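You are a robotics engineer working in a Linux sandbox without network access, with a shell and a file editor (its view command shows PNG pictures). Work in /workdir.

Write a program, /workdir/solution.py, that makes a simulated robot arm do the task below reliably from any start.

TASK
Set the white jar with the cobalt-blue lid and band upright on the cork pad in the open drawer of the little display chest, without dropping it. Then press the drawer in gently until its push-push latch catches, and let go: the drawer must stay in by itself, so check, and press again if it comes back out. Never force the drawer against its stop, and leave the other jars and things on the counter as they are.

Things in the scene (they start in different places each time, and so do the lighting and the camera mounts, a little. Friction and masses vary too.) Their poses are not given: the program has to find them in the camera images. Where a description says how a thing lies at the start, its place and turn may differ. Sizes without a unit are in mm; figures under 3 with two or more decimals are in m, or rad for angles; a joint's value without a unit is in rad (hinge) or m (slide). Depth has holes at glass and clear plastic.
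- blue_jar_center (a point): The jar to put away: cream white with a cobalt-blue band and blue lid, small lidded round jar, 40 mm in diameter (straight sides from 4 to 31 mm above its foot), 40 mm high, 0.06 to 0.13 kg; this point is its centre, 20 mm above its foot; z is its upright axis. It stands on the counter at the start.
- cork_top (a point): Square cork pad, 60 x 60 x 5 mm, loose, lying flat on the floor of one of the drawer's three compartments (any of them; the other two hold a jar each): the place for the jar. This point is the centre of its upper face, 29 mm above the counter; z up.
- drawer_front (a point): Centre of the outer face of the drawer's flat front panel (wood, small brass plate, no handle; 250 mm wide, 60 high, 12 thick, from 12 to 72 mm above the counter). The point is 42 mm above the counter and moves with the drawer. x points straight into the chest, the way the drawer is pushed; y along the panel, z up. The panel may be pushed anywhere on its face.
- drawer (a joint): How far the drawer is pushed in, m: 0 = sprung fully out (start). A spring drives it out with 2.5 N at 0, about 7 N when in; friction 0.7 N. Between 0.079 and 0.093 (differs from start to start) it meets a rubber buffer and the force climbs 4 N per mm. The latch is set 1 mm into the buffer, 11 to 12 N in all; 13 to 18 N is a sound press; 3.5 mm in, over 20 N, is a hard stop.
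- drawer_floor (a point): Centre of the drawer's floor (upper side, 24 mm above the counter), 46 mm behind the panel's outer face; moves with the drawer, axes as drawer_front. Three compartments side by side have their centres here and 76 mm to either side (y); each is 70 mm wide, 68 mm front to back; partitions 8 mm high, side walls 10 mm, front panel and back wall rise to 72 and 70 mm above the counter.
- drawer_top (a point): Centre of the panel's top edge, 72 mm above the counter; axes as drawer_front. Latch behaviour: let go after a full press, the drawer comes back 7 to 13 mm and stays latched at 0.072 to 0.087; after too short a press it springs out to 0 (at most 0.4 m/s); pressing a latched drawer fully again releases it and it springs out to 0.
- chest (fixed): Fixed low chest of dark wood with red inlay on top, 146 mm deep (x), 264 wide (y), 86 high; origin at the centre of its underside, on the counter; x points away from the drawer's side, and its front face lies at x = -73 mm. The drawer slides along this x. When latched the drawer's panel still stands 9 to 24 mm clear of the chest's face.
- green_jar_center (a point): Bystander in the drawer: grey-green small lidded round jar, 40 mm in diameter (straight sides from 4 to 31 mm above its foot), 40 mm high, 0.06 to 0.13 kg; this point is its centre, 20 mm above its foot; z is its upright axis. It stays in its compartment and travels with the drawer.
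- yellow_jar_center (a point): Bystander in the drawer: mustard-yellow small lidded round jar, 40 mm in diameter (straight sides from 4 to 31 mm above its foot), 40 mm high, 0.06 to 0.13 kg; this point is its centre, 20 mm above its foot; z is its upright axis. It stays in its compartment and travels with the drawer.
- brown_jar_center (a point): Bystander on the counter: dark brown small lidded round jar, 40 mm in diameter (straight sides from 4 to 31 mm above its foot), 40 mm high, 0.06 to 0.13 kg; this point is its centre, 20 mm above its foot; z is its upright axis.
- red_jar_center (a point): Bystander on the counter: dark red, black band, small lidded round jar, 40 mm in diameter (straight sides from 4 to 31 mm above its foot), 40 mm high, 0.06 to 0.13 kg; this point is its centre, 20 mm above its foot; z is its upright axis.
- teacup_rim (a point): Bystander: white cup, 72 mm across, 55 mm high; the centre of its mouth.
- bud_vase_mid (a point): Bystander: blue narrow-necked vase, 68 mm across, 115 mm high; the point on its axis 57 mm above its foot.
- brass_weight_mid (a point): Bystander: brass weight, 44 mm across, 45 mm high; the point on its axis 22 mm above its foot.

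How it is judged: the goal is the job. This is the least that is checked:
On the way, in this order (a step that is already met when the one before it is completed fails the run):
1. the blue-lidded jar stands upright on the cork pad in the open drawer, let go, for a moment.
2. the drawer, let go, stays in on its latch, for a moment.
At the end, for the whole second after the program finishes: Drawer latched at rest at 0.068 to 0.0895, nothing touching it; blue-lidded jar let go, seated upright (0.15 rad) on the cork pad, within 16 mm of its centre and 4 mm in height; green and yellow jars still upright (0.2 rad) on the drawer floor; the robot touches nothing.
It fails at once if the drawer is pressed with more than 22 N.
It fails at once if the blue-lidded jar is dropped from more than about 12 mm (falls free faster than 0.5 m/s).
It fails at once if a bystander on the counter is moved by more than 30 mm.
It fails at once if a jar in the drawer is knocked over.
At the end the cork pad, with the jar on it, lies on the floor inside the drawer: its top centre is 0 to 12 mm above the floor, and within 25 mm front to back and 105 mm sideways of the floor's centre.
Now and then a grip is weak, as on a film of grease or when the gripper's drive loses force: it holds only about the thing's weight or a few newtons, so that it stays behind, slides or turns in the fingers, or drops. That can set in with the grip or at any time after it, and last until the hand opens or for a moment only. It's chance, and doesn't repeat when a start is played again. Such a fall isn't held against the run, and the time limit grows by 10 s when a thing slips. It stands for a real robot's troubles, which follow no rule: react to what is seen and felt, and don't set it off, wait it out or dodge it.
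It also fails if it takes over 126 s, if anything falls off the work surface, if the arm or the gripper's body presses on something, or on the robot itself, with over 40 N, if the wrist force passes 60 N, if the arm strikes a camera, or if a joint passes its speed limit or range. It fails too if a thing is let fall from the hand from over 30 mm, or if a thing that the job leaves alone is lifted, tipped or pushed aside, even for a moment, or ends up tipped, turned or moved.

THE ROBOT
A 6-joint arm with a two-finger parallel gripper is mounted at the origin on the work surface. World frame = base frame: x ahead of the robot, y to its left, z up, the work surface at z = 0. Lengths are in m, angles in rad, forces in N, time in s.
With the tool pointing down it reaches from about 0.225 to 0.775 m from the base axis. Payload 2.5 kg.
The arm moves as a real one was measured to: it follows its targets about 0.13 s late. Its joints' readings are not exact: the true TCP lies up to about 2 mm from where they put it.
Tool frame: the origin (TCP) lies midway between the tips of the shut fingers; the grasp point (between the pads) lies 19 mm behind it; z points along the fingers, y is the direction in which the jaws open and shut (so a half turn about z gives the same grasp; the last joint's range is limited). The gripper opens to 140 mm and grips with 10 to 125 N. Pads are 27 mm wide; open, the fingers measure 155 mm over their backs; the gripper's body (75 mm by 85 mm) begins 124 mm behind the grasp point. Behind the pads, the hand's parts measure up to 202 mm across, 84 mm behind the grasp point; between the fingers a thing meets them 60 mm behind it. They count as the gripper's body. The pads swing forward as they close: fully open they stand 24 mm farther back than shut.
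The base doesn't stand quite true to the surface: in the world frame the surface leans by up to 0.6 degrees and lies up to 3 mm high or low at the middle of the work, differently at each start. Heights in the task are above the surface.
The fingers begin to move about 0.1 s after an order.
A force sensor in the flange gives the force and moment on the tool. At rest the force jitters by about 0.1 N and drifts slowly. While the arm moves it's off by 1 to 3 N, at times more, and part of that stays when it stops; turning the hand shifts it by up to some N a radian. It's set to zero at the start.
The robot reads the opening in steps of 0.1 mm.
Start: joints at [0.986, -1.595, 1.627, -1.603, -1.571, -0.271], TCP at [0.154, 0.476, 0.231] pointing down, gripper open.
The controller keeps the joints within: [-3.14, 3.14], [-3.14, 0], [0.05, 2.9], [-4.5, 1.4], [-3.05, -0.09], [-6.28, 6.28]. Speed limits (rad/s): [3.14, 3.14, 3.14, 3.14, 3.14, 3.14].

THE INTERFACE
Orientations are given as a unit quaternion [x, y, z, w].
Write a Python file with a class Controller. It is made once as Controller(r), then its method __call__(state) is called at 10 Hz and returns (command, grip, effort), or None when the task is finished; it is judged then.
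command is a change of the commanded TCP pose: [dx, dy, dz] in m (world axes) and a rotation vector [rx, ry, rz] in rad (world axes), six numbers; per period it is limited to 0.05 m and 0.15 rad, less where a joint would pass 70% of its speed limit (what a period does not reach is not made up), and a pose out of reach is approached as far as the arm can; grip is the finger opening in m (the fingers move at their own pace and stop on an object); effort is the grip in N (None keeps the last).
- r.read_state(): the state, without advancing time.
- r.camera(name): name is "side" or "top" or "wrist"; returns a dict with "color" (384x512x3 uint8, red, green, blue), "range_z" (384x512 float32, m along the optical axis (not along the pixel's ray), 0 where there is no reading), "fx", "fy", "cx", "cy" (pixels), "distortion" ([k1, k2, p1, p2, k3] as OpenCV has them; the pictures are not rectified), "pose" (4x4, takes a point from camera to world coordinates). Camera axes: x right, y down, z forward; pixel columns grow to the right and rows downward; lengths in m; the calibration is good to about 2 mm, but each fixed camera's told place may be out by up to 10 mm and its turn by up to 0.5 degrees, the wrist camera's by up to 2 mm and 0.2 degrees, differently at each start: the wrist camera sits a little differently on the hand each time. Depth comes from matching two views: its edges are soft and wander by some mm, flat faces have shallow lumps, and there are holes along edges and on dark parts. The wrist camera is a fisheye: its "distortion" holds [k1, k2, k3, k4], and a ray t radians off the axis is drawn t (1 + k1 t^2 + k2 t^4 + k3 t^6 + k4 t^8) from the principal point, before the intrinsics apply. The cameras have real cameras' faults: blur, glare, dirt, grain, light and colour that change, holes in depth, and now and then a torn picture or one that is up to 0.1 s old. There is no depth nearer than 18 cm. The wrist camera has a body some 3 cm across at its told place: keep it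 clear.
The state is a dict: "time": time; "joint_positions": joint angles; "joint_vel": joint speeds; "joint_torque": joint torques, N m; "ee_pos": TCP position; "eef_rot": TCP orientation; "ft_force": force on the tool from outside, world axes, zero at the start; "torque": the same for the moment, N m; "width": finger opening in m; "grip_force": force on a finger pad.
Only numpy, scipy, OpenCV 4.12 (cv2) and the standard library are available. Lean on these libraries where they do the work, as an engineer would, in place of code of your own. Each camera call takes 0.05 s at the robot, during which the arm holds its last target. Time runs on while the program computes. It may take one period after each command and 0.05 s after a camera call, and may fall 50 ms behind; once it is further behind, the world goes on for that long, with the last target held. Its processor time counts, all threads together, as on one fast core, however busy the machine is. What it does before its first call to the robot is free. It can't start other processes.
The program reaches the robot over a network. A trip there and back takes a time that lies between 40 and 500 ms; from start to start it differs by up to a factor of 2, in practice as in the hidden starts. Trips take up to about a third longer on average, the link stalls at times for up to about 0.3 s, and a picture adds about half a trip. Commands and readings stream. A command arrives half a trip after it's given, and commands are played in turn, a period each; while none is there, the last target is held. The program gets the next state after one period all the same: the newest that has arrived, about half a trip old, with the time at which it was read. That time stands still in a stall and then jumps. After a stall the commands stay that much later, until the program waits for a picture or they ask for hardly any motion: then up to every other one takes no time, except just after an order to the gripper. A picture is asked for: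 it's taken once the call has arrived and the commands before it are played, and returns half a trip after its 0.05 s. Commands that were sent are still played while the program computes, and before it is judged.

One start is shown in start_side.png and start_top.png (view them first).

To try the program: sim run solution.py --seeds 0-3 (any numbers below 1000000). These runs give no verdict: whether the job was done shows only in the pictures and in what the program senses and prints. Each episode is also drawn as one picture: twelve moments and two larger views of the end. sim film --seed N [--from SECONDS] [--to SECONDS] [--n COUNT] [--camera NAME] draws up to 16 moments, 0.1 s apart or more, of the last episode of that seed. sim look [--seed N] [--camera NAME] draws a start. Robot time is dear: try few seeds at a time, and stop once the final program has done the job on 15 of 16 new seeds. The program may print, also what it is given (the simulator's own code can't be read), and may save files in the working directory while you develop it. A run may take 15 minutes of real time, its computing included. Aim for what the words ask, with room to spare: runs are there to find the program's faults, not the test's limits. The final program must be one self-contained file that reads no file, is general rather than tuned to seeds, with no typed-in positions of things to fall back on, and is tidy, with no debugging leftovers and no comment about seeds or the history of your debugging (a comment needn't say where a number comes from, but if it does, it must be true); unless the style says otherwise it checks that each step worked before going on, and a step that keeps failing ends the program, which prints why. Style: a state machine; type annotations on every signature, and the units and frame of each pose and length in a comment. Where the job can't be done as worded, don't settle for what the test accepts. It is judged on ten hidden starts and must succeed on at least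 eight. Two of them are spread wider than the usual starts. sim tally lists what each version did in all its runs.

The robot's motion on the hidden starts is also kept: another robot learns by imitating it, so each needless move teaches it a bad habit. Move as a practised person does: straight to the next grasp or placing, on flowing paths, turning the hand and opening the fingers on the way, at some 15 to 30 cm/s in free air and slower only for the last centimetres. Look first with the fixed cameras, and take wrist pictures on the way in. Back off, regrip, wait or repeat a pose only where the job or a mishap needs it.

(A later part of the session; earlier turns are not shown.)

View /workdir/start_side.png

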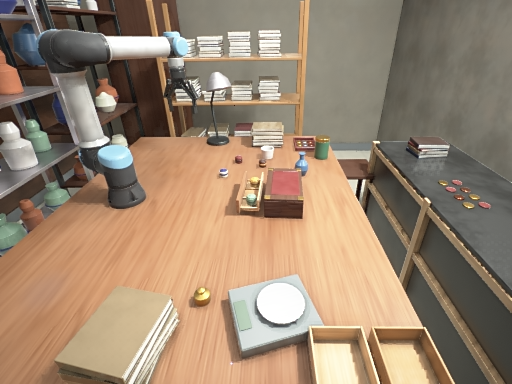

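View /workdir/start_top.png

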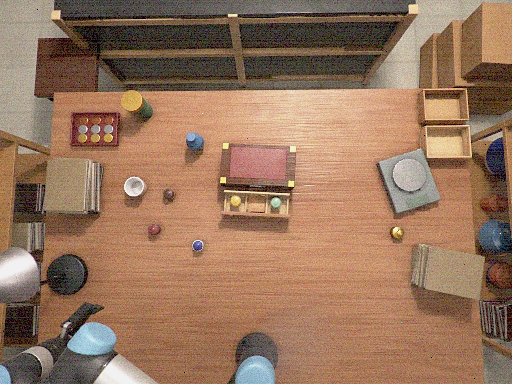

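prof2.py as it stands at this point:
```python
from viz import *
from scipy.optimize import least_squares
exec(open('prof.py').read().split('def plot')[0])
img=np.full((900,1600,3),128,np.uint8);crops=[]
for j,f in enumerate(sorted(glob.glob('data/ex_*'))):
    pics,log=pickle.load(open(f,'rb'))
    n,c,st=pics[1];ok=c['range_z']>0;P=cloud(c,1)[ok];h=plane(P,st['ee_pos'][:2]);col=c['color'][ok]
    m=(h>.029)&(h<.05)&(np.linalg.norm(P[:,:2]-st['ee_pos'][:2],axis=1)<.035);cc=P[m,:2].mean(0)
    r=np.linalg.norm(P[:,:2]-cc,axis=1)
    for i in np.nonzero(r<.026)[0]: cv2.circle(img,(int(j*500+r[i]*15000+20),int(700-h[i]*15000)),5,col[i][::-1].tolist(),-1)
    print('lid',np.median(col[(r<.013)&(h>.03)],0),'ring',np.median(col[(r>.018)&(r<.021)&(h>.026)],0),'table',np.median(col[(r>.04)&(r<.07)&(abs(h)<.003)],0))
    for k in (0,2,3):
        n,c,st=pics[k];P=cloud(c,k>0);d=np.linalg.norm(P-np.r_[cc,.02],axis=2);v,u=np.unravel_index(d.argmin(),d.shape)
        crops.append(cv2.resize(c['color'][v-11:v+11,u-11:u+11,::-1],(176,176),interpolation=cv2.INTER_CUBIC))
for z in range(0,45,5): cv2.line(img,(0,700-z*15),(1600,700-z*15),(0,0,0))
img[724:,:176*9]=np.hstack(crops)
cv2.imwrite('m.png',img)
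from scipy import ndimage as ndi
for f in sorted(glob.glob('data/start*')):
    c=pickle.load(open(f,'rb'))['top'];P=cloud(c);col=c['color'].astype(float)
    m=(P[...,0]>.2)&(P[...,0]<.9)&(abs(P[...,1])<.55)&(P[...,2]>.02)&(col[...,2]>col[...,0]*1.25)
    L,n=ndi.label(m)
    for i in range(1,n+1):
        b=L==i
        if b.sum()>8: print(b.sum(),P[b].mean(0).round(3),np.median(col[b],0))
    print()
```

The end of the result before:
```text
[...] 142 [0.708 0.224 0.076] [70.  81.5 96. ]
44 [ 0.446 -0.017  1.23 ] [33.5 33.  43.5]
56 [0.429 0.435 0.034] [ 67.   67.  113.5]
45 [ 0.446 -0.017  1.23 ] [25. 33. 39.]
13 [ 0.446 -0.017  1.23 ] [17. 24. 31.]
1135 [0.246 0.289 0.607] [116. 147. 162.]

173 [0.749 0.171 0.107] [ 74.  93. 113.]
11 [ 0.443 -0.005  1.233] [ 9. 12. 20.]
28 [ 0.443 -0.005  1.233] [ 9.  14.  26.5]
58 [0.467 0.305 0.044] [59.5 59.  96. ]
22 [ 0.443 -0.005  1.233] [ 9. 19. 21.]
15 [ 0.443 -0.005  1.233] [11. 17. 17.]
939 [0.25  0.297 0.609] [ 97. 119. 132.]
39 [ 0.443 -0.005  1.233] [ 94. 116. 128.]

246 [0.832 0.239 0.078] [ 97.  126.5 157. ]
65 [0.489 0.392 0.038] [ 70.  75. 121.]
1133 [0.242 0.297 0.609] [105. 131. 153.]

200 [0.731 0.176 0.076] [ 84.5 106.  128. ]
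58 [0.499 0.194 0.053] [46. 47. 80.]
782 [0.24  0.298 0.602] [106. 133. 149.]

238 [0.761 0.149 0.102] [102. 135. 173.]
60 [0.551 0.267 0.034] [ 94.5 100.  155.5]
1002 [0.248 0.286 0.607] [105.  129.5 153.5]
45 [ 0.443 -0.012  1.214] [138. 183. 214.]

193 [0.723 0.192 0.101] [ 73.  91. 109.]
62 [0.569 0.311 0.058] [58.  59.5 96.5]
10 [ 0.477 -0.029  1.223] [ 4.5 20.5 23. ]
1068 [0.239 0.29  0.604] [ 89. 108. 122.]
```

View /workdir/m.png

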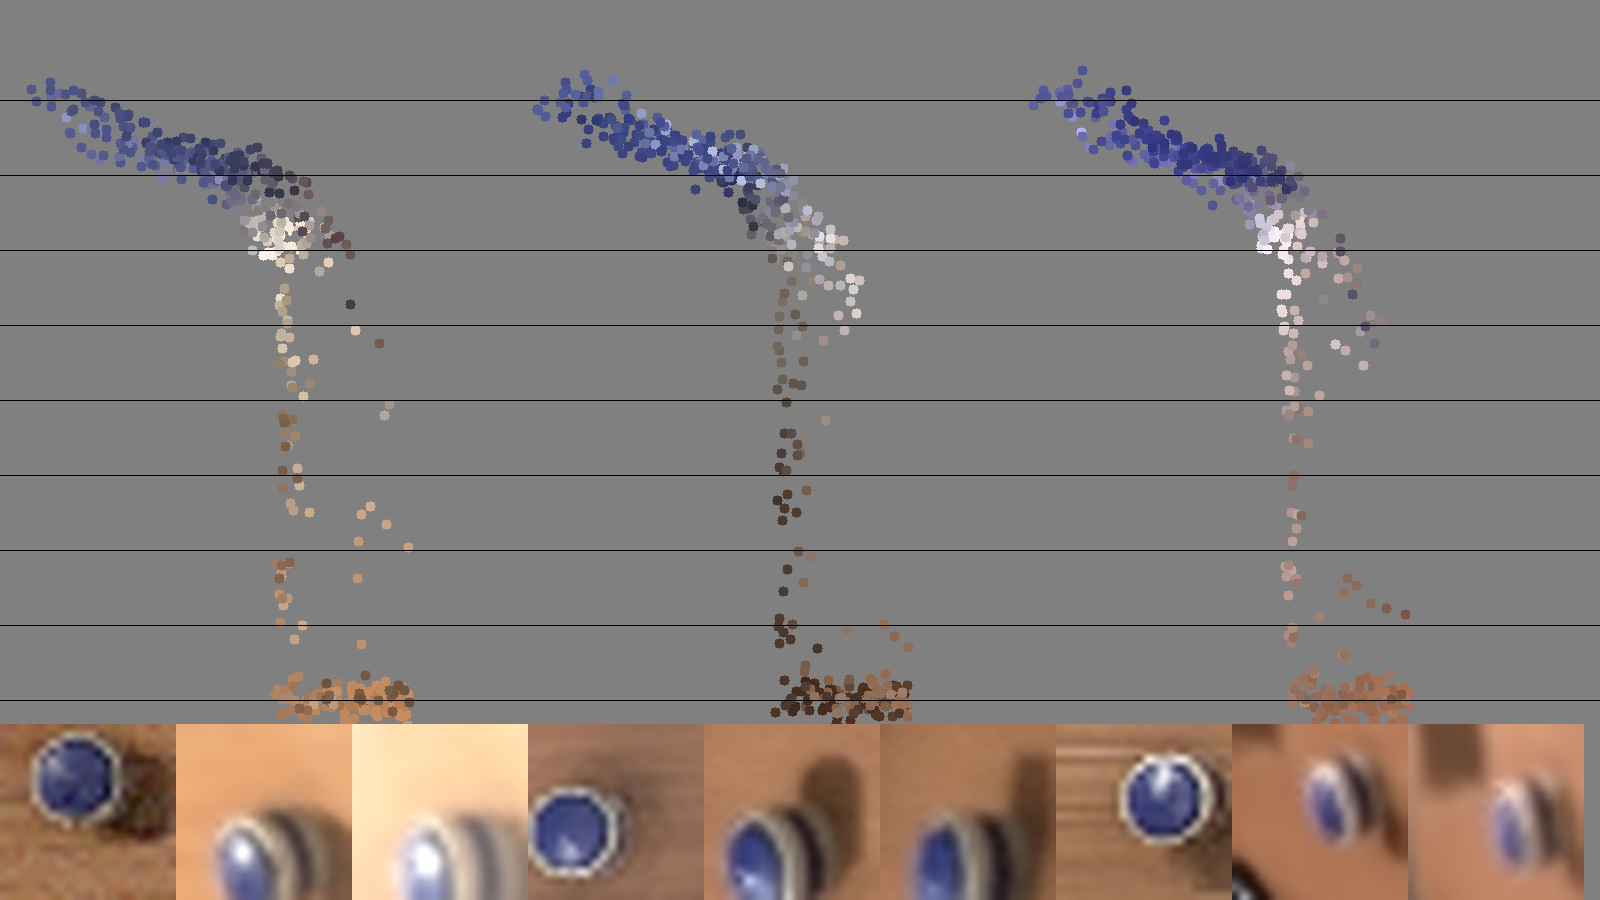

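```bash
cd /workdir; cat > solution.py <<'E'
"""Put the blue-lidded jar on the cork pad in the drawer, then press the drawer in until it latches.

Units are m, rad, N and s throughout. Frames:
  world   the robot's base frame.
  level   world x and y, with the height above the counter in place of z.
  tool    origin at the TCP, z along the fingers, y along the jaws, the wrist camera on the +x side.
  drawer  origin on the counter below the middle of the fully open panel's outer face,
          x into the chest, z the height above the counter.
A hand pose is [x, y, z, yaw, pitch] of the TCP in the world frame: yaw is the heading of the tool's
x axis, and pitch swings the fingers from straight down toward that heading.
"""
from __future__ import annotations

from dataclasses import dataclass
from enum import Enum, auto
from itertools import product
from typing import Any, Callable, Generator, Iterator

import cv2
import numpy as np
from scipy import ndimage
from scipy.optimize import least_squares
from scipy.spatial import cKDTree
from scipy.spatial.transform import Rotation

Array = np.ndarray
UP = np.array([0.0, 0.0, 1.0])

# The jar: its outline as (radius, height above the foot) and its coloured height ranges, m.
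JAR_RADIUS = 0.020
JAR_HALF_HEIGHT = 0.020
JAR_OUTLINE = np.array([[0.017, 0.0], [0.020, 0.004], [0.020, 0.031], [0.0175, 0.0325],
                        [0.016, 0.0352], [0.007, 0.0378], [0.003, 0.040]])
JAR_BLUE = np.array([[0.012, 0.023], [0.032, 0.041]])
JAR_WHITE = np.array([[-0.001, 0.014], [0.021, 0.034]])

# The chest and its drawer, m, drawer frame. A box is [x0, x1, y0, y1, z0, z1].
CHEST_SIZE = np.array([0.146, 0.264, 0.086])
CHEST_FACE = 0.108
PANEL_TOP = 0.072
CORK_TOP = 0.029
COMPARTMENTS = np.array([[0.046, side, CORK_TOP] for side in (-0.076, 0.0, 0.076)])
CHEST_BOXES = np.array([
    [CHEST_FACE, CHEST_FACE + 0.146, -0.132, 0.132, 0.0, 0.086],  # carcass
    [0.000, 0.012, -0.125, 0.125, 0.012, PANEL_TOP],              # front panel
    [0.080, 0.086, -0.125, 0.125, 0.018, 0.070],                  # back wall
    [0.012, 0.080, -0.117, 0.117, 0.018, 0.024],                  # floor
    [0.012, 0.080, -0.117, -0.111, 0.018, 0.034],                 # side walls
    [0.012, 0.080, 0.111, 0.117, 0.018, 0.034],
    [0.012, 0.080, -0.041, -0.035, 0.018, 0.032],                 # partitions
    [0.012, 0.080, 0.035, 0.041, 0.018, 0.032]])

# The hand and the grasp.
PAD_HALF_WIDTH = 0.0135      # m, along tool x
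WRIST_DISTANCE = 0.34        # m from the TCP back to the wrist joints
WRIST_REACH = (0.26, 0.76)   # m, the wrist's usable distance from the base axis
GRASP_DEPTH = 0.012          # m that the TCP goes past an upright jar's centre
TILTED_GRASP_DEPTH = 0.007   # m, the same for a tilted hand, whose finger corners reach lower
GRASP_OPENING = 0.068        # m
NARROW_OPENING = 0.055       # m, between close neighbours and in the drawer
GRIP_OPENING = 0.020         # m, ordered while holding: the fingers get there only if the jar is gone
GRIP_EFFORT = 20.0           # N
UPRIGHT = 0.20               # rad of lean below which a standing jar counts as upright
DRAWER_PITCH = 0.35          # rad, the most that the hand may tilt inside the drawer
RIGHTING_PITCH = np.pi / 4   # rad, the hand's tilt before and after standing a fallen jar up

# The press. Travel is m along drawer x from fully open; heights are m above the counter.
PRESS_HEIGHT = 0.048
PRESS_STANDOFF = 0.016       # m between fingers and panel before the press
QUICK_TRAVEL = 0.073         # pushed briskly up to here
FREE_TRAVEL = 0.076          # short of the buffer in any chest, with room for the camera's error
MAX_TRAVEL = 0.102           # beyond any chest's stop
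LATCHED_TRAVEL = 0.067       # a drawer that stays in this far is latched
BUFFER_STIFFNESS = 4000.0    # N/m
PRESS_FORCE = 14.5           # N, ends the press
PRESS_MARGIN = 2.0           # N above that, which the orders under way may reach at most
CREEP_SPEED = 0.0035         # m/s
BACK_OFF = 0.032             # m

# Motion.
PERIOD = 0.1                 # s
CRUISE_SPEED = 0.28          # m/s
ACCELERATION = 0.7           # m/s^2
GENTLE_SPEED = 0.04          # m/s, next to a contact
GENTLE_DISTANCE = 0.008      # m
TURN_LENGTH = 0.28           # m of path that one rad of turn counts for
LOOK_HEIGHT = 0.045          # m from the jar's top up to the TCP for the wrist picture
CARRY_GAP = 0.024            # m between the carried jar and whatever it passes over

MAX_LOOKS = 3
MAX_PICKS = 6
MAX_PRESSES = 3


class Failure(Exception):
    """A step keeps failing; the message says why."""


# ---------------------------------------------------------------- geometry

def wrap(angle: float, period: float = 2 * np.pi) -> float:
    """The equivalent angle nearest to zero, rad."""
    return (angle + period / 2) % period - period / 2


def heading(yaw: float) -> Array:
    """The horizontal unit vector at a yaw (rad), world frame."""
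    return np.array([np.cos(yaw), np.sin(yaw), 0.0])


def orientation(yaw: float, pitch: float) -> Rotation:
    """The turn from the tool to the world frame, for a yaw and a pitch in rad."""
    return Rotation.from_euler("ZYX", [yaw, -pitch, np.pi])


def to_tool(points: Array, pose: Array) -> Array:
    """World points (m) in the tool frame of a hand pose."""
    return (points - pose[:3]) @ orientation(*pose[3:]).as_matrix()


def pose_holding(centre: Array, held_at: Array, yaw: float, pitch: float) -> Array:
    """The hand pose that puts the point held_at (m, tool frame) at centre (m, world frame)."""
    return np.r_[centre - orientation(yaw, pitch).apply(held_at), yaw, pitch]


def at_z(pose: Array, z: float) -> Array:
    """The hand pose moved straight up or down to a world z, m."""
    return np.r_[pose[:2], z, pose[3:]]


def box_distance(points: Array, boxes: Array) -> Array:
    """Signed distance (m) from each point to the nearest box, both in the same frame."""
    beyond = np.maximum(boxes[:, 0::2] - points[:, None], points[:, None] - boxes[:, 1::2])
    outside = np.linalg.norm(np.maximum(beyond, 0.0), axis=2)
    return (outside + np.minimum(beyond.max(axis=2), 0.0)).min(axis=1)


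def hand_boxes(opening: float) -> Array:
    """Boxes (m, tool frame) around the hand at a finger opening (m)."""
    half = opening / 2
    return np.array([
        [-0.014, 0.014, -half - 0.008, half + 0.008, -0.045, 0.0],     # pads
        [-0.018, 0.018, -half - 0.022, half + 0.022, -0.075, -0.040],  # finger links
        [-0.020, 0.020, -half - 0.055, half + 0.055, -0.145, -0.070],  # knuckles
        [-0.045, 0.045, -0.045, 0.045, -WRIST_DISTANCE, -0.140],       # body
        [0.045, 0.100, -0.020, 0.020, -0.245, -0.205]])                # camera


def clearance(pose: Array, opening: float, obstacles: Array) -> float:
    """The gap (m) between the hand, at a pose and an opening (m), and obstacle points (m, world frame)."""
    return float(box_distance(to_tool(obstacles, pose), hand_boxes(opening)).min(initial=1.0))


def reachable(pose: Array) -> bool:
    """Whether a hand pose leaves the wrist at a comfortable distance from the base."""
    wrist = pose[:3] - orientation(*pose[3:]).apply([0.0, 0.0, WRIST_DISTANCE])
    return WRIST_REACH[0] < np.hypot(*wrist[:2]) < WRIST_REACH[1]


def range_from(points: Array, centre: Array) -> Array:
    """Horizontal distance (m) of each point from a centre in the same frame."""
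    return np.linalg.norm(points[:, :2] - centre[:2], axis=1)


def plan_path(waypoints: list[Array], blend: float = 0.05, speed: float = CRUISE_SPEED,
              gentle_start: float = 0.0, gentle_end: float = 0.0) -> Array:
    """Hand poses, one per period, from rest to rest through the waypoints.

    Corners are rounded over blend (m); speed is in m/s; the first gentle_start and the last
    gentle_end m are taken slowly.
    """
    scale = np.array([1.0, 1.0, 1.0, TURN_LENGTH, TURN_LENGTH])
    knots = [waypoints[0] * scale]
    for waypoint in waypoints[1:]:
        if np.linalg.norm(waypoint * scale - knots[-1]) > 1e-4:
            knots.append(waypoint * scale)
    if len(knots) == 1:
        return waypoints[-1][None]

    curve = [knots[0][None]]
    t = np.linspace(0.0, 1.0, 25)[:, None]
    for before, corner, after in zip(knots, knots[1:], knots[2:]):
        entry, leave = ((end - corner) * min(blend / np.linalg.norm(end - corner), 0.49)
                        for end in (before, after))
        curve.append(corner + (1 - t) ** 2 * entry + t ** 2 * leave)
    curve = np.vstack(curve + [knots[-1][None]])
    along = np.r_[0.0, np.cumsum(np.linalg.norm(np.diff(curve, axis=0), axis=1))]

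    def point_at(distance: Array) -> Array:
        """Scaled poses at distances (m) along the curve."""
        return np.column_stack([np.interp(distance, along, column) for column in curve.T])

    s, step = np.linspace(0.0, along[-1], max(12, int(along[-1] / 0.003)), retstep=True)
    bend = np.linalg.norm(np.gradient(np.gradient(point_at(s), step, axis=0), step, axis=0), axis=1)
    limit = np.minimum(speed, np.sqrt(1.5 * ACCELERATION / np.maximum(bend, 1e-6)))
    limit[(s < gentle_start) | (s > s[-1] - gentle_end)] = min(speed, GENTLE_SPEED)
    limit[[0, -1]] = 0.0
    velocity = np.sqrt((limit ** 2 + 2 * ACCELERATION * np.abs(s[:, None] - s)).min(axis=1))
    times = np.r_[0.0, np.cumsum(2 * step / (velocity[1:] + velocity[:-1]))]
    distance = np.interp(np.arange(-1, np.ceil(times[-1] / PERIOD) + 2) * PERIOD, times, s)
    return point_at(ndimage.convolve1d(distance, [0.2, 0.6, 0.2], mode="nearest")[1:]) / scale


# ---------------------------------------------------------------- perception

@dataclass
class View:
    """One picture as a coloured point cloud."""
    points: Array  # m, level frame
    colour: Array  # red, green, blue
    plane: Array   # the counter's world z (m) is plane @ [x, y, 1]

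    def to_world(self, point: Array) -> Array:
        """Level points (m) in the world frame."""
        return point + np.multiply.outer(point[..., :2] @ self.plane[:2] + self.plane[2], UP)

    def to_level(self, point: Array) -> Array:
        """World points (m) in the level frame."""
        return 2 * point - self.to_world(point)

    def only(self, keep: Array) -> View:
        """The part of the view that a mask keeps."""
        return View(self.points[keep], self.colour[keep], self.plane)

    def blueness(self) -> Array:
        """Per point, the share by which blue exceeds both other colours."""
        return 1.0 - (self.colour[:, :2].max(axis=1) + 8.0) / (self.colour[:, 2] + 8.0)


@dataclass
class Jar:
    """A pose of the blue-lidded jar."""
    centre: Array  # m, level frame
    axis: Array    # unit vector from foot to lid, world axes

    @property
    def upright(self) -> bool:
        """Whether it stands on its foot."""
        return self.axis[2] > np.cos(UPRIGHT)

    def lean(self, yaw: float) -> float:
        """The angle (rad) by which the lid leans toward a heading (rad)."""
        return float(np.arctan2(self.axis @ heading(yaw), self.axis[2]))


@dataclass
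class Chest:
    """The pose of the drawer frame."""
    origin: Array  # m, level frame
    yaw: float     # rad, heading of drawer x

    def to_level(self, point: Array) -> Array:
        """Drawer-frame points (m) in the level frame."""
        return self.origin + point @ Rotation.from_euler("z", -self.yaw).as_matrix()

    def to_drawer(self, point: Array) -> Array:
        """Level points (m) in the drawer frame."""
        return (point - self.origin) @ Rotation.from_euler("z", self.yaw).as_matrix()


def pixel_rays(picture: dict[str, Any]) -> Array:
    """Each pixel's ray in the camera frame, scaled to z = 1; NaN at a fisheye's unusable rim."""
    rows, columns = np.indices(picture["range_z"].shape, dtype=float)
    flat = np.column_stack([(columns.ravel() - picture["cx"]) / picture["fx"],
                            (rows.ravel() - picture["cy"]) / picture["fy"]])
    distortion = np.asarray(picture["distortion"], dtype=float)
    if len(distortion) == 4:
        rays = cv2.fisheye.undistortPoints(flat[:, None], np.eye(3), distortion)[:, 0]
        rays[np.linalg.norm(flat, axis=1) > 1.25] = np.nan
    else:
        rays = cv2.undistortPoints(flat[:, None], np.eye(3), distortion)[:, 0]
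    return np.column_stack([rays, np.ones(len(rays))])


def make_view(picture: dict[str, Any], rays: Array) -> View | None:
    """The work area's points, levelled on the counter; None if too little counter shows."""
    depth = picture["range_z"].ravel()
    seen = (depth > 0) & np.isfinite(rays[:, 0])
    points = (rays[seen] * depth[seen, None]) @ picture["pose"][:3, :3].T + picture["pose"][:3, 3]
    radius = np.hypot(points[:, 0], points[:, 1])
    keep = (points[:, 0] > 0.0) & (radius > 0.17) & (radius < 0.95) & (points[:, 2] > -0.04)
    points, colour = points[keep], picture["color"].reshape(-1, 3)[seen][keep].astype(float)

    sample = points[::7]
    basis = np.column_stack([sample[:, :2], np.ones(len(sample))])
    plane = np.zeros(3)
    for tolerance in (0.025, 0.010, 0.006, 0.004):
        on_counter = np.abs(sample[:, 2] - basis @ plane) < tolerance
        if on_counter.sum() < 300:
            return None
        plane = np.linalg.lstsq(basis[on_counter], sample[on_counter, 2], rcond=None)[0]
    points[:, 2] -= points[:, :2] @ plane[:2] + plane[2]
    return View(points, colour, plane).only(points[:, 2] > 0.008)


def thin(points: Array, cell: float) -> Array:
    """One point from each cube of side cell (m)."""
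    cubes = np.floor(points / cell).astype(np.int64) @ np.array([1, 1 << 12, 1 << 24])
    return points[np.unique(cubes, return_index=True)[1]]


def spot_jar(view: View) -> Array | None:
    """The jar's rough centre (m, level frame): the strongest patch of cobalt on a low thing."""
    height, blueness = view.points[:, 2], view.blueness()
    blue = (blueness > 0.15) & (height < 0.085)
    tall = view.points[(height > 0.098) & (height < 0.13)]
    if blue.any() and len(tall):  # the vase is blue too
        blue[blue] = cKDTree(tall[:, :2]).query_ball_point(view.points[blue, :2], 0.045, return_length=True) < 4
    points, weight = view.points[blue], blueness[blue]
    if len(points) < 6:
        return None
    patches = cKDTree(points).query_ball_point(points, JAR_RADIUS)
    patch = max(patches, key=lambda members: weight[members].sum())
    if len(patch) < 6:
        return None
    middle = points[patch].mean(axis=0)
    top = np.percentile(height[(range_from(view.points, middle) < 0.015) & (height < middle[2] + 0.03)], 80)
    return np.r_[middle[:2], top - 0.018]


def outline_distance_map(cell: float, size: int) -> Array:
    """Signed distance (m) to the jar's outline; rows are radii, columns heights about its centre."""
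    outline = np.vstack([JAR_OUTLINE, JAR_OUTLINE[::-1] * [-1, 1]]) - [0.0, JAR_HALF_HEIGHT]
    contour = (outline / cell).astype(np.float32)
    return -cell * np.array([[cv2.pointPolygonTest(contour, (row, column), True)
                              for column in range(-size, size + 1)] for row in range(size + 1)])


MAP_CELL, MAP_SIZE = 0.0005, 100  # m, cells
JAR_DISTANCE = outline_distance_map(MAP_CELL, MAP_SIZE)


def fit_jar(view: View, rough: Array) -> Jar | None:
    """Fit the jar's shape and colours to a wrist view, near a rough centre (m, level frame)."""
    centre = rough
    for radius in (0.036, 0.030):
        part = view.only((np.linalg.norm(view.points - centre, axis=1) < radius)
                         & (view.points[:, 2] > rough[2] - 0.007))
        if len(part.points) < 60:
            return None
        centre = least_squares(lambda c: np.linalg.norm(part.points - c, axis=1) - 0.020,
                               centre, loss="cauchy", f_scale=0.003).x
    part = view.only((np.linalg.norm(view.points - centre, axis=1) < 0.028)
                     & (view.points[:, 2] > centre[2] - 0.007))
    blue = part.blueness() > 0.15
    if blue.sum() < 10:
        return None
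    brightness = part.colour.min(axis=1)
    white = (part.blueness() < 0.03) & (brightness > 0.7 * np.percentile(brightness, 95))

    def misfit(pose: Array) -> Array:
        """Shape and colour errors (m) for [centre (m, level frame), axis]."""
        offset, length = part.points - pose[:3], np.linalg.norm(pose[3:])
        height = offset @ pose[3:] / length
        radius = np.sqrt(np.maximum((offset ** 2).sum(axis=1) - height ** 2, 0.0))
        errors = [ndimage.map_coordinates(JAR_DISTANCE, [radius / MAP_CELL, height / MAP_CELL + MAP_SIZE],
                                          order=1, mode="nearest")]
        for mask, ranges in ((blue, JAR_BLUE), (white, JAR_WHITE)):
            level = height[mask, None] + JAR_HALF_HEIGHT
            errors.append(0.5 * np.abs(level - np.clip(level, *ranges.T)).min(axis=1))
        return np.concatenate(errors + [[0.01 * (length - 1.0)]])

    axes = [np.array(axis) / np.linalg.norm(axis) for axis in product((-1.0, 0.0, 1.0), repeat=3) if any(axis)]
    axes.sort(key=lambda axis: np.minimum(np.abs(misfit(np.r_[centre, axis])), 0.005).sum())
    best = min((least_squares(misfit, np.r_[centre, axis], loss="soft_l1", f_scale=0.001, max_nfev=15,
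                              x_scale=[0.02] * 3 + [1.0] * 3) for axis in axes[:5]), key=lambda fit: fit.cost)
    if np.median(np.abs(best.fun[:len(part.points)])) > 0.0015:
        return None
    return Jar(best.x[:3], best.x[3:] / np.linalg.norm(best.x[3:]))


def spot_chest(view: View) -> Chest | None:
    """Find the chest by its flat top, and its drawer's side by what stands in front of it."""
    cell = 0.006  # m
    top = view.points[np.abs(view.points[:, 2] - CHEST_SIZE[2]) < 0.009, :2]
    if len(top) == 0:
        return None
    index = tuple(((top - top.min(axis=0)) / cell).astype(int).T + 1)
    grid = np.zeros([axis.max() + 2 for axis in index], dtype=bool)
    grid[index] = True
    labels, count = ndimage.label(ndimage.binary_opening(ndimage.binary_closing(grid), np.ones((5, 5))))
    best, best_error = None, 0.05
    for label in range(1, count + 1):
        middle, size, angle = cv2.minAreaRect(top[labels[index] == label].astype(np.float32))
        error = np.abs(np.sort(size) - CHEST_SIZE[:2]).sum()
        if error < best_error:
            best, best_error = (np.r_[middle, 0.0], np.radians(angle + 90 * (size[0] > size[1]))), error
    if best is None:
        return None
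    middle, yaw = best
    sides = [Chest(middle - (CHEST_FACE + CHEST_SIZE[0] / 2) * heading(turn), wrap(turn))
             for turn in (yaw, yaw + np.pi)]
    return max(sides, key=lambda side: (box_distance(side.to_drawer(view.points), CHEST_BOXES[1:3]) < 0.008).sum())


def fit_chest(view: View, guess: Chest, search: float) -> Chest | None:
    """Fit the chest with its drawer open to a view, within search (m) of a guess."""
    local = guess.to_drawer(view.points)
    near = (box_distance(local, CHEST_BOXES) < search + 0.006) & (local[:, 2] > 0.02) & (local[:, 2] < 0.09)
    near &= (local[:, 2] < 0.08) | (np.abs(local[:, 1]) > 0.11) | (local[:, 0] < CHEST_FACE + 0.02)
    points = view.points[near][::near.sum() // 1500 + 1]
    if len(points) < 300:
        return None

    def misfit(pose: Array, stride: int = 1) -> Array:
        """Distances (m) of the points from the model at [x, y (m, level frame), yaw (rad)]."""
        return box_distance(Chest(np.r_[pose[:2], 0.0], pose[2]).to_drawer(points[::stride]), CHEST_BOXES)

    pose = np.r_[guess.origin[:2], guess.yaw]
    for direction in (guess.yaw, guess.yaw + np.pi / 2):
        trials = [pose + shift * heading(direction) for shift in np.arange(-search, search, 0.002)]
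        pose = min(trials, key=lambda trial: np.minimum(np.abs(misfit(trial, 2)), 0.005).sum())
    fit = least_squares(misfit, pose, loss="cauchy", f_scale=0.0015, x_scale=[1.0, 1.0, 8.0], max_nfev=15)
    if (np.abs(fit.fun) < 0.004).mean() < 0.55:
        return None
    return Chest(np.r_[fit.x[:2], 0.0], float(fit.x[2]))


def compartment_height(view: View, chest: Chest, compartment: Array) -> float:
    """The height (m) of what fills a compartment (m, drawer frame); infinite if it is hidden."""
    local = chest.to_drawer(view.points)
    inside = (np.abs(local[:, :2] - compartment[:2]).max(axis=1) < 0.025) & (local[:, 2] < PANEL_TOP)
    return float(np.percentile(local[inside, 2], 65)) if inside.sum() >= 20 else np.inf


def drawer_travel(view: View, chest: Chest) -> float | None:
    """How far the drawer is pushed in (m), from the outer edge of its panel's top."""
    x, y, height = chest.to_drawer(view.points).T
    edge = ((np.abs(height - PANEL_TOP) < 0.003) & (np.abs(y) > 0.04) & (np.abs(y) < 0.11)
            & (x > -0.01) & (x < CHEST_FACE))
    return float(np.percentile(x[edge], 5)) if edge.sum() >= 40 else None


# ---------------------------------------------------------------- planning

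def choose_grasp(jar: Jar, view: View, obstacles: Array, preferred_yaw: float) -> tuple[Array, float]:
    """The hand pose and the opening (m) for taking the jar, clear of obstacles (m, world frame).

    A fallen jar is taken with the hand tilted toward its lid where there is room, ready to be stood up.
    """
    centre = view.to_world(jar.centre)
    distance = range_from(obstacles, centre)
    obstacles = obstacles[(distance > JAR_RADIUS + 0.008) & (distance < 0.3) & (obstacles[:, 2] > centre[2] - 0.006)]
    if jar.upright:
        options = [(preferred_yaw + turn, 0.0) for turn in np.radians(np.arange(-90, 90, 6))]
    else:
        across = preferred_yaw + wrap(np.arctan2(jar.axis[1], jar.axis[0]) - preferred_yaw, np.pi)
        options = [(across, -np.sign(jar.lean(across)) * RIGHTING_PITCH), (across, 0.0)]
    best, best_score = None, -np.inf
    for (yaw, pitch), opening in product(options, (GRASP_OPENING, NARROW_OPENING)):
        pose = pose_holding(centre, -UP * (TILTED_GRASP_DEPTH if pitch else GRASP_DEPTH), yaw, pitch)
        gap = clearance(pose, opening, obstacles)
        score = (min(gap, 0.015) - 0.004 * abs(yaw - preferred_yaw) + 0.008 * abs(pitch)
                 - 0.004 * (opening == NARROW_OPENING))
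        if reachable(pose) and gap > 0.0 and score > best_score:
            best, best_score = (pose, opening), score
    if best is None:
        raise Failure("the jar is out of reach or leaves no room for the fingers")
    return best


def choose_route(start: Array, goal: Array, opening: float, obstacles: Array) -> list[Array]:
    """Hand poses from start to goal: straight, or bowed up and toward the base to pass obstacles widely."""
    middle = (start + goal) / 2
    away = np.r_[-middle[:2] / np.hypot(*middle[:2]), 0.5, 0.0, 0.0]
    wanted = min(0.045, *(clearance(end, opening, obstacles) - 0.005 for end in (start, goal)))
    for bow in (0.0, 0.04, 0.08, 0.12):
        via = middle + bow * away
        poses = np.vstack([np.linspace(start, via, 5)[1:], np.linspace(via, goal, 5)[1:-1]])
        if all(clearance(pose, opening, obstacles) > wanted for pose in poses):
            break
    return [via, goal]


def highest_under(start: Array, goal: Array, obstacles: Array) -> float:
    """World z (m) of the highest low obstacle that a jar passes between two world points (m)."""
    track = cKDTree(np.linspace(start[:2], goal[:2], 60))
    under = (track.query(obstacles[:, :2])[0] < 0.045) & (obstacles[:, 2] < 0.2)
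    return float(obstacles[under, 2].max(initial=0.0))


def choose_clear_spot(near: Array, view: View, obstacles: Array) -> tuple[Array, float]:
    """A jar centre on the bare counter (m, world frame) close to a hand pose, and a yaw (rad) at
    which the hand can tilt both ways there."""
    options = [(view.to_world(radius * heading(bearing) + JAR_HALF_HEIGHT * UP), near[3] + turn)
               for radius in (0.38, 0.44, 0.50) for bearing in np.radians(np.arange(-40, 50, 8))
               for turn in np.radians(np.arange(-90, 90, 30))]
    options.sort(key=lambda option: np.linalg.norm(option[0][:2] - near[:2]) + 0.1 * abs(option[1] - near[3]))
    for centre, yaw in options:
        poses = [pose_holding(centre, np.zeros(3), yaw, pitch) for pitch in (-RIGHTING_PITCH, 0.0, RIGHTING_PITCH)]
        if range_from(obstacles, centre).min() > 0.075 and all(
                reachable(pose) and clearance(pose, GRASP_OPENING, obstacles) > 0.03 for pose in poses):
            return centre, yaw
    raise Failure("there is no clear spot on the counter to stand the jar up")


# ---------------------------------------------------------------- the state machine

class Step(Enum):
    """The states of the job."""
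    SURVEY = auto()       # find the jar, the chest and the free compartment from above
    REACH = auto()        # go over the jar and measure it
    GRASP = auto()
    CARRY = auto()        # bring it over the pad; measure the drawer and the jar in the hand
    PLACE = auto()
    WITHDRAW = auto()     # go round to the panel and check the jar
    PRESS = auto()
    CHECK_LATCH = auto()
    SEARCH = auto()       # find the jar again after losing it
    STAND_UP = auto()     # right a tipped jar on the counter
    DONE = auto()


Motion = Generator[Array, None, bool]      # yields a hand pose per period; returns whether it succeeded
Transition = Generator[Array, None, Step]  # yields a hand pose per period; returns the next state


class Controller:
    """Runs the state machine, one hand pose per period."""

    def __init__(self, r: Any) -> None:
        self.robot = r
        self.state: dict[str, Any] = r.read_state()
        tool_x = Rotation.from_quat(self.state["eef_rot"]).apply([1.0, 0.0, 0.0])
        self.home = np.r_[self.state["ee_pos"], np.arctan2(tool_x[1], tool_x[0]), 0.0]  # hand pose
        self.target = self.home.copy()             # the hand pose ordered last
        self.opening = float(self.state["width"])  # m, as ordered
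        self.rays: dict[str, Array] = {}           # per camera, camera frame
        self.view: View                            # the latest picture
        self.obstacles: Array                      # m, world frame
        self.chest: Chest
        self.compartment: Array                    # m, drawer frame: the middle of the pad's top
        self.jar: Jar                              # where it was seen last
        self.grasp_pose: Array                     # hand pose
        self.held_at: Array                        # m, tool frame: the held jar's centre
        self.righting_pitch = 0.0                  # rad: the hand's pitch at which the held jar is upright
        self.rest_force = np.zeros(3)              # N, world axes: the reading while nothing is touched
        self.picks = 0
        self.presses = 0
        self.poses = self.run()

    def __call__(self, state: dict[str, Any]) -> tuple[Array, float, float] | None:
        """The pose change (m and rad, world axes), the opening (m) and the effort (N); None at the end."""
        self.state = state
        pose = next(self.poses, None)
        if pose is None:
            return None
        turn = orientation(*pose[3:]) * orientation(*self.target[3:]).inv()
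        command = np.r_[pose[:3] - self.target[:3], turn.as_rotvec()]
        self.target = pose
        return command, self.opening, GRIP_EFFORT

    def run(self) -> Iterator[Array]:
        """Go from state to state until the job is done or a step keeps failing."""
        handlers = {Step.SURVEY: self.survey, Step.REACH: self.reach, Step.GRASP: self.grasp,
                    Step.CARRY: self.carry, Step.PLACE: self.place, Step.WITHDRAW: self.withdraw,
                    Step.PRESS: self.press, Step.CHECK_LATCH: self.check_latch,
                    Step.SEARCH: self.search, Step.STAND_UP: self.stand_up}
        step = Step.SURVEY
        try:
            while step is not Step.DONE:
                step = yield from handlers[step]()
            print("Done: the jar is on the pad and the drawer is latched.")
        except Failure as failure:
            print(f"Giving up in {step.name}: {failure}.")

    # ---- sensing and moving

    def holding(self) -> bool:
        """Whether the fingers are held apart by the jar."""
        return 0.032 < self.state["width"] < 0.050

    def force_along(self, direction: Array) -> float:
        """The contact force (N) on the hand along a unit vector, world axes."""
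        return float((self.state["ft_force"] - self.rest_force) @ direction)

    def wait(self, periods: int, until: Callable[[], bool] = lambda: False) -> Motion:
        """Hold still for some periods, or until a condition is met."""
        for _ in range(periods):
            if until():
                return True
            yield self.target
        return until()

    def arrive(self) -> Motion:
        """Hold still until the readings show the hand at its target."""
        return (yield from self.wait(15, lambda: np.linalg.norm(self.state["ee_pos"] - self.target[:3]) < 0.0005))

    def move(self, waypoints: list[Array], go_on: Callable[[], bool] = lambda: True, **style: float) -> Motion:
        """Flow through hand poses (style as for plan_path); brake and fail if go_on turns false."""
        previous = self.target
        for pose in plan_path([self.target] + waypoints, **style):
            if not go_on():
                stride = self.target - previous
                for share in (0.6, 0.25):
                    yield self.target + share * stride
                return False
            previous = self.target
            yield pose
        return True

    def look(self, camera: str, measure: Callable[[View], Any]) -> Generator[Array, None, Any]:
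        """Take pictures until measure gets something other than None from one."""
        if camera == "wrist":
            yield from self.wait(2)  # the arm lags its target, and a picture can be a little old
        for _ in range(MAX_LOOKS):
            picture = self.robot.camera(camera)
            self.state = self.robot.read_state()
            if camera not in self.rays:
                self.rays[camera] = pixel_rays(picture)
            view = make_view(picture, self.rays[camera])
            if view is not None:
                self.view = view
                result = measure(view)
                if result is not None:
                    return result
        return None

    def without_hand(self, view: View) -> View:
        """The view less the hand and what it holds."""
        local = to_tool(view.to_world(view.points), self.target)
        return view.only(box_distance(local, hand_boxes(self.state["width"])) > 0.012)

    def pose_at_drawer(self, point: Array) -> Array:
        """The upright hand pose, square to the drawer, with the TCP at a point (m, drawer frame)."""
        return np.r_[self.view.to_world(self.chest.to_level(point)), self.chest.yaw, 0.0]

    def pose_on_panel(self, travel: float) -> Array:
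        """The hand pose at which the side of the shut fingers holds the drawer at a travel (m)."""
        return self.pose_at_drawer(np.array([travel - PAD_HALF_WIDTH, 0.0, PRESS_HEIGHT]))

    def on_pad(self, jar: Jar) -> bool:
        """Whether the jar stands upright and wholly on the pad."""
        error = self.chest.to_drawer(jar.centre) - self.compartment - JAR_HALF_HEIGHT * UP
        return jar.upright and np.hypot(*error[:2]) < 0.009 and abs(error[2]) < 0.004

    def set_down(self, waypoints: list[Array]) -> Motion:
        """Lower the jar through hand poses, feel for the support under the last one and let go."""
        if not (yield from self.move(waypoints, lambda: self.holding() and self.force_along(UP) < 15.0,
                                     blend=0.03, gentle_end=GENTLE_DISTANCE)):
            if not self.holding():
                return False
        for _ in range(4):
            yield from self.arrive()
            if self.force_along(UP) > 1.5 or not self.holding():
                break
            yield at_z(self.target, self.target[2] - 0.0015)
        self.opening = NARROW_OPENING
        yield from self.wait(3)
        return True

    # ---- the states

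    def survey(self) -> Transition:
        """Find the jar, the chest and the free compartment with the top camera."""
        def measure(view: View) -> tuple[Array, Chest, Array] | None:
            """The jar's centre (m, level frame), the chest and the free compartment (m, drawer frame)."""
            centre, chest = spot_jar(view), spot_chest(view)
            if centre is None or chest is None:
                return None
            heights = np.array([compartment_height(view, chest, each) for each in COMPARTMENTS])
            if (heights < CORK_TOP + 0.012).sum() != 1:
                return None
            return centre, chest, COMPARTMENTS[heights.argmin()]

        found = yield from self.look("top", measure)
        if found is None:
            raise Failure("the top camera does not show the jar and a chest with one free compartment")
        centre, self.chest, self.compartment = found
        self.jar = Jar(centre, UP)
        points = self.view.points
        low = (points[:, 2] > 0.018) & (points[:, 2] < 0.14) & (range_from(points, centre) > JAR_RADIUS + 0.012)
        beyond_arm = (points[:, 2] >= 0.14) & (np.hypot(*points[:, :2].T) > np.hypot(*self.home[:2]) + 0.12)
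        self.obstacles = self.view.to_world(thin(points[low | beyond_arm], 0.008))
        return Step.REACH

    def reach(self) -> Transition:
        """Go over the jar, turning and opening on the way, and measure it with the wrist camera."""
        self.picks += 1
        if self.picks > MAX_PICKS:
            raise Failure(f"the jar is not on the pad after {MAX_PICKS} tries")
        rough = self.jar.centre
        if self.picks == 1:
            yaw = self.chest.yaw + 0.3 * wrap(self.target[3] - self.chest.yaw)
            grasp, self.opening = choose_grasp(self.jar, self.view, self.obstacles, yaw)
            yaw = grasp[3]
        else:
            yaw, self.opening = self.chest.yaw, GRASP_OPENING
        centre = self.view.to_world(rough)
        z = max(centre[2] + JAR_HALF_HEIGHT + LOOK_HEIGHT, highest_under(centre, centre, self.obstacles) + CARRY_GAP)
        hover = np.r_[centre[:2], z, yaw, 0.0]
        yield from self.move(choose_route(self.target, hover, self.opening, self.obstacles), blend=0.15)

        def measure(view: View) -> Jar | None:
            """The jar under the hand."""
            view = self.without_hand(view)
            spot = spot_jar(view.only(range_from(view.points, rough) < 0.12))
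            return None if spot is None else fit_jar(view, spot)

        jar = yield from self.look("wrist", measure)
        if jar is None:
            return Step.SEARCH
        if self.picks == 1 and np.linalg.norm(jar.centre - rough) < 0.03:  # the top camera's offset
            offset = (jar.centre - rough) * [1.0, 1.0, 0.0]
            self.chest.origin += offset
            self.obstacles += offset
        self.jar = jar
        return Step.WITHDRAW if self.on_pad(jar) else Step.GRASP

    def grasp(self) -> Transition:
        """Go down around the jar and close on it."""
        around = self.view.to_world(thin(self.without_hand(self.view).points, 0.004))
        pose, self.opening = choose_grasp(self.jar, self.view, around, self.target[3])
        self.rest_force = self.state["ft_force"]
        above = at_z(pose, min(self.target[2], pose[2] + 0.055))
        if (yield from self.move([above, pose], lambda: self.force_along(UP) < 15.0,
                                 blend=0.015, gentle_end=GENTLE_DISTANCE)):
            self.opening = GRIP_OPENING
            yield from self.wait(20, lambda: self.state["width"] < 0.030
                                 or (self.holding() and self.state["grip_force"] > 0.4 * GRIP_EFFORT))
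            if self.holding():
                self.held_at = to_tool(self.view.to_world(self.jar.centre), pose)
                self.righting_pitch = pose[4] + (0.0 if self.jar.upright else self.jar.lean(pose[3]))
                return Step.CARRY if self.jar.upright else Step.STAND_UP
        print("The grasp missed.")
        return Step.SEARCH

    def carry(self) -> Transition:
        """Carry the jar over the pad, then measure the drawer and the jar in the hand."""
        over_pad = self.pose_at_drawer(self.compartment * [1.0, 1.0, 0.0] + PANEL_TOP * UP)
        z = (max(over_pad[2], highest_under(self.target, over_pad, self.obstacles))
             + CARRY_GAP + JAR_HALF_HEIGHT - GRASP_DEPTH)
        if not (yield from self.move([at_z(self.target, z), at_z(over_pad, z)], self.holding)):
            print("The jar slipped out of the fingers.")
            return Step.SEARCH

        def measure(view: View) -> tuple[Chest, Jar | None] | None:
            """The chest and the jar in the hand, or no jar if the fingers have lost it."""
            chest = fit_chest(self.without_hand(view), self.chest, 0.02)
            if chest is None or not self.holding():
                return chest and (chest, None)
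            local = to_tool(view.to_world(view.points), self.target)
            between_pads = view.only(np.abs(local[:, 1]) < self.state["width"] / 2 - 0.002)
            expected = self.target[:3] + orientation(*self.target[3:]).apply(self.held_at)
            jar = fit_jar(between_pads, view.to_level(expected))
            return jar and (chest, jar)

        self.chest, jar = (yield from self.look("wrist", measure)) or (self.chest, None)
        if not self.holding():
            print("The jar slipped out of the fingers.")
            return Step.SEARCH
        if jar is None:
            raise Failure("the wrist camera does not show the open drawer and the jar in the hand")
        if CORK_TOP + 0.010 < compartment_height(self.without_hand(self.view), self.chest, self.compartment) < np.inf:
            raise Failure("something is in the way on the pad")
        self.held_at = to_tool(self.view.to_world(jar.centre), self.target)
        self.righting_pitch = 0.0 if abs(jar.lean(self.target[3])) < UPRIGHT / 2 else jar.lean(self.target[3])
        if abs(self.righting_pitch) > DRAWER_PITCH:
            print("The jar has turned in the fingers.")
            return Step.STAND_UP
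        return Step.PLACE

    def place(self) -> Transition:
        """Stand the jar on the pad and let go."""
        centre = self.pose_at_drawer(self.compartment + (JAR_HALF_HEIGHT - 0.0005) * UP)[:3]
        pose = pose_holding(centre, self.held_at, self.chest.yaw, self.righting_pitch)
        self.rest_force = self.state["ft_force"]
        if (yield from self.set_down([at_z(pose, self.target[2] - 0.015), pose])):
            return Step.WITHDRAW
        print("The jar slipped out of the fingers.")
        return Step.SEARCH

    def withdraw(self) -> Transition:
        """Arc out of the drawer to the front of its panel, shutting the fingers, and check the jar."""
        ready = self.pose_on_panel(-PRESS_STANDOFF)
        z = ready[2] - PRESS_HEIGHT + PANEL_TOP + 0.026
        for pose in plan_path([self.target, at_z(self.target, z), at_z(ready, z), ready], blend=0.025,
                              gentle_start=0.003):
            if pose[2] > z - 0.010:
                self.opening = 0.0
            yield pose

        def measure(view: View) -> tuple[Chest, Jar] | None:
            """The chest and the jar in its drawer."""
            view = self.without_hand(view)
            chest = fit_chest(view, self.chest, 0.008)
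            jar = fit_jar(view, self.chest.to_level(self.compartment + JAR_HALF_HEIGHT * UP))
            return chest and jar and (chest, jar)

        self.chest, jar = (yield from self.look("wrist", measure)) or (self.chest, None)
        if jar is None or not self.on_pad(jar):
            print("The jar does not stand on the pad.")
            return Step.SEARCH
        self.rest_force = self.state["ft_force"]
        return Step.PRESS

    def press(self) -> Transition:
        """Push the drawer in briskly, then creep into its buffer until the press is sound.

        The readings come late, so the target never leads the last reading by more than would raise
        the force to PRESS_MARGIN above the goal if the buffer began right there.
        """
        self.presses += 1
        goal = PRESS_FORCE + 0.75 * (self.presses - 1)
        inward = heading(self.chest.yaw)
        at_zero = self.pose_on_panel(0.0)[:3]
        if not (yield from self.move([self.pose_on_panel(QUICK_TRAVEL)], lambda: self.force_along(-inward) < goal,
                                     speed=0.09, gentle_start=PRESS_STANDOFF + 0.004)):
            yield from self.move([self.pose_on_panel(-PRESS_STANDOFF)], speed=0.06)
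            raise Failure("the drawer is blocked before its buffer")
        travel = QUICK_TRAVEL
        for _ in range(200):
            force = self.force_along(-inward)
            if force >= goal or travel >= MAX_TRAVEL:
                break
            reached = (self.state["ee_pos"] - at_zero) @ inward
            allowed = max(FREE_TRAVEL, reached + (goal + PRESS_MARGIN - force) / BUFFER_STIFFNESS)
            travel = float(np.clip(allowed, travel, travel + CREEP_SPEED * PERIOD))
            yield self.pose_on_panel(travel)
        yield from self.move([self.pose_on_panel(travel - BACK_OFF)], speed=0.07)
        return Step.CHECK_LATCH

    def check_latch(self) -> Transition:
        """See and feel whether the drawer has stayed in, clear of the fingers."""
        travel = yield from self.look("wrist", lambda view: drawer_travel(self.without_hand(view), self.chest))
        follows = self.force_along(-heading(self.chest.yaw)) > 3.5
        if travel is None:
            if not follows:
                print("The panel is hard to see, but it no longer touches the fingers.")
                return Step.DONE
        elif travel > LATCHED_TRAVEL:
            return Step.DONE
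        if self.presses >= MAX_PRESSES:
            yield from self.move([self.pose_on_panel(-PRESS_STANDOFF)], speed=0.06)
            raise Failure(f"the drawer comes back out after {MAX_PRESSES} presses")
        print("The drawer came back out.")
        return Step.PRESS

    def search(self) -> Transition:
        """Open, rise clear and look for the jar; failing that, clear the top camera's view."""
        self.opening = NARROW_OPENING
        z = max(self.target[2], 0.13)
        yield from self.move([at_z(self.target, z), np.r_[self.target[:2], z, self.target[3], 0.0]],
                             gentle_start=GENTLE_DISTANCE)
        centre = yield from self.look("wrist", lambda view: spot_jar(self.without_hand(view)))
        if centre is None:
            yield from self.move(choose_route(self.target, self.home, self.opening, self.obstacles), blend=0.15)
            centre = yield from self.look("top", spot_jar)
        if centre is None:
            raise Failure("the jar is nowhere to be seen")
        self.jar = Jar(centre, UP)
        return Step.REACH

    def stand_up(self) -> Transition:
        """Set the tipped jar on the bare counter: upright if the hand can tilt that far, else on its side."""
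        limit = RIGHTING_PITCH + UPRIGHT
        pitch = self.righting_pitch
        if abs(pitch) > limit:
            pitch = np.clip(pitch - np.sign(pitch) * np.pi / 2, -limit, limit)
        centre, yaw = choose_clear_spot(self.target, self.view, self.obstacles)
        pose = pose_holding(centre + 0.001 * UP, self.held_at, yaw, pitch)
        z = max(self.target[2], highest_under(self.target, pose, self.obstacles) + 2 * CARRY_GAP + JAR_RADIUS)
        if (yield from self.move([at_z(self.target, z), at_z(pose, z)], self.holding)):
            yield from self.arrive()
            self.rest_force = self.state["ft_force"]
            yield from self.set_down([pose])
        return Step.SEARCH
E
cat > off.py <<'E'
import pickle,glob,time,numpy as np
from solution import *
np.set_printoptions(precision=4,suppress=True)
def V(c): return make_view(c,pixel_rays(c))
for f in sorted(glob.glob('data/start*')):
    c=pickle.load(open(f,'rb'))['top'];t=time.process_time();v=V(c);t1=time.process_time();j=spot_jar(v);ch=spot_chest(v)
    print(j,ch,[round(compartment_height(v,ch,e),3) for e in COMPARTMENTS],round(t1-t,3),round(time.process_time()-t1,3))
for f in sorted(glob.glob('data/ex_*')):
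    pics,log=pickle.load(open(f,'rb'));v=V(pics[0][1]);ch=spot_chest(v);print('top',spot_jar(v),ch)
    def wh(i):
        n,c,st=pics[i];v=V(c);x=Rotation.from_quat(st['eef_rot']).apply([1,0,0]);p=np.r_[st['ee_pos'],np.arctan2(x[1],x[0]),0]
        return v.only(box_distance(to_tool(v.to_world(v.points),p),hand_boxes(st['width']))>.012)
    v=wh(1);t=time.process_time();s=spot_jar(v);print(s,fit_jar(v,s),time.process_time()-t)
    for i in (1,2,3):
        v=wh(i);t=time.process_time();c2=fit_chest(v,ch,.02);print(i,c2,time.process_time()-t)
        if c2:
            L=c2.to_drawer(v.points);m=(abs(L[:,2]-.086)<.002)&(abs(L[:,1])<.1)&(L[:,0]>.05)
            print('   face',np.percentile(L[m,0],[.5,1,99]) if m.any() else 0,drawer_travel(v,c2),[round(compartment_height(v,c2,e),4) for e in COMPARTMENTS])
E
OMP_NUM_THREADS=1 python3 off.py
```

```text
[0.4286 0.4353 0.0213] Chest(origin=array([ 0.4813, -0.2087,  0.    ]), yaw=np.float64(0.050856631315399525)) [0.055, 0.053, 0.03] 0.034 0.018
[0.468  0.3055 0.0208] Chest(origin=array([ 0.4226, -0.0868,  0.    ]), yaw=np.float64(-0.03747640233375904)) [0.054, 0.031, 0.053] 0.028 0.017
[0.4887 0.3918 0.021 ] Chest(origin=array([ 0.5276, -0.0274,  0.    ]), yaw=np.float64(0.26268585425749613)) [0.053, 0.03, 0.054] 0.027 0.018
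[0.5002 0.1978 0.0201] Chest(origin=array([ 0.4434, -0.0784,  0.    ]), yaw=np.float64(0.23962607501071798)) [0.05, 0.031, 0.054] 0.028 0.018
[0.551  0.2664 0.0233] Chest(origin=array([ 0.4652, -0.1737,  0.    ]), yaw=np.float64(-0.0983109911144382)) [0.055, 0.031, 0.055] 0.032 0.018
[0.5707 0.3159 0.0213] Chest(origin=array([ 0.4459, -0.3291,  0.    ]), yaw=np.float64(0.19169538388358287)) [0.055, 0.031, 0.053] 0.038 0.017
top [0.468  0.3055 0.0208] Chest(origin=array([ 0.4226, -0.0868,  0.    ]), yaw=np.float64(-0.03747640233375904))
[0.4588 0.3059 0.0198] Jar(centre=array([0.4571, 0.3056, 0.0196]), axis=array([-0.0162,  0.0059,  0.9999])) 0.050616318999999965
1 Chest(origin=array([ 0.4136, -0.0919,  0.    ]), yaw=-0.024423966963408008) 0.04395323299999998
   face [0.1094 0.1106 0.2492] 0.0019205753388739676 [0.0511, 0.0292, 0.054]
2 Chest(origin=array([ 0.4134, -0.0933,  0.    ]), yaw=-0.02717153872164435) 0.05490620300000004
   face [0.1093 0.1105 0.2499] 0.003908797167583317 [0.058, 0.0292, 0.0575]
3 Chest(origin=array([ 0.4129, -0.0925,  0.    ]), yaw=-0.026138803696455826) 0.054745112000000096
   face 0 0.00027448368044465126 [0.0585, 0.029, 0.0583]
top [0.4887 0.3918 0.021 ] Chest(origin=array([ 0.5276, -0.0274,  0.    ]), yaw=np.float64(0.26268585425749613))
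[0.4963 0.3827 0.0204] Jar(centre=array([0.4941, 0.3823, 0.02  ]), axis=array([-0.0207,  0.0144,  0.9997])) 0.057879673999999826
1 Chest(origin=array([ 0.5346, -0.0411,  0.    ]), yaw=0.2715304888006911) 0.03980441000000012
   face [0.1098 0.1105 0.2489] 0.0020692622784280446 [0.052, 0.0294, 0.0523]
2 Chest(origin=array([ 0.5341, -0.041 ,  0.    ]), yaw=0.27231674050294147) 0.05520193200000012
   face [0.1101 0.1106 0.2514] 0.0020207050569942893 [0.0586, 0.0293, 0.0588]
3 Chest(origin=array([ 0.5339, -0.0408,  0.    ]), yaw=0.2713700171145261) 0.048342327000000074
   face 0 0.0011126916977830682 [0.0591, 0.0292, 0.0592]
top [0.4286 0.4353 0.0213] Chest(origin=array([ 0.4813, -0.2087,  0.    ]), yaw=np.float64(0.050856631315399525))
[0.4303 0.4445 0.0202] Jar(centre=array([0.4288, 0.4437, 0.0199]), axis=array([-0.0279, -0.0227,  0.9994])) 0.058507635
1 Chest(origin=array([ 0.48  , -0.2001,  0.    ]), yaw=0.048506578403062224) 0.05325426099999997
   face [0.1098 0.1098 0.1332] None [0.0542, 0.0499, 0.0294]
2 Chest(origin=array([ 0.4794, -0.2005,  0.    ]), yaw=0.05024006481229811) 0.054077451000000165
   face [0.109  0.1101 0.2509] 0.0033027742912248572 [0.0587, 0.0592, 0.0293]
3 Chest(origin=array([ 0.4793, -0.2003,  0.    ]), yaw=0.05005259113251869) 0.04740650499999988
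   face 0 0.0010152826130057138 [0.0592, 0.0594, 0.0292]
```

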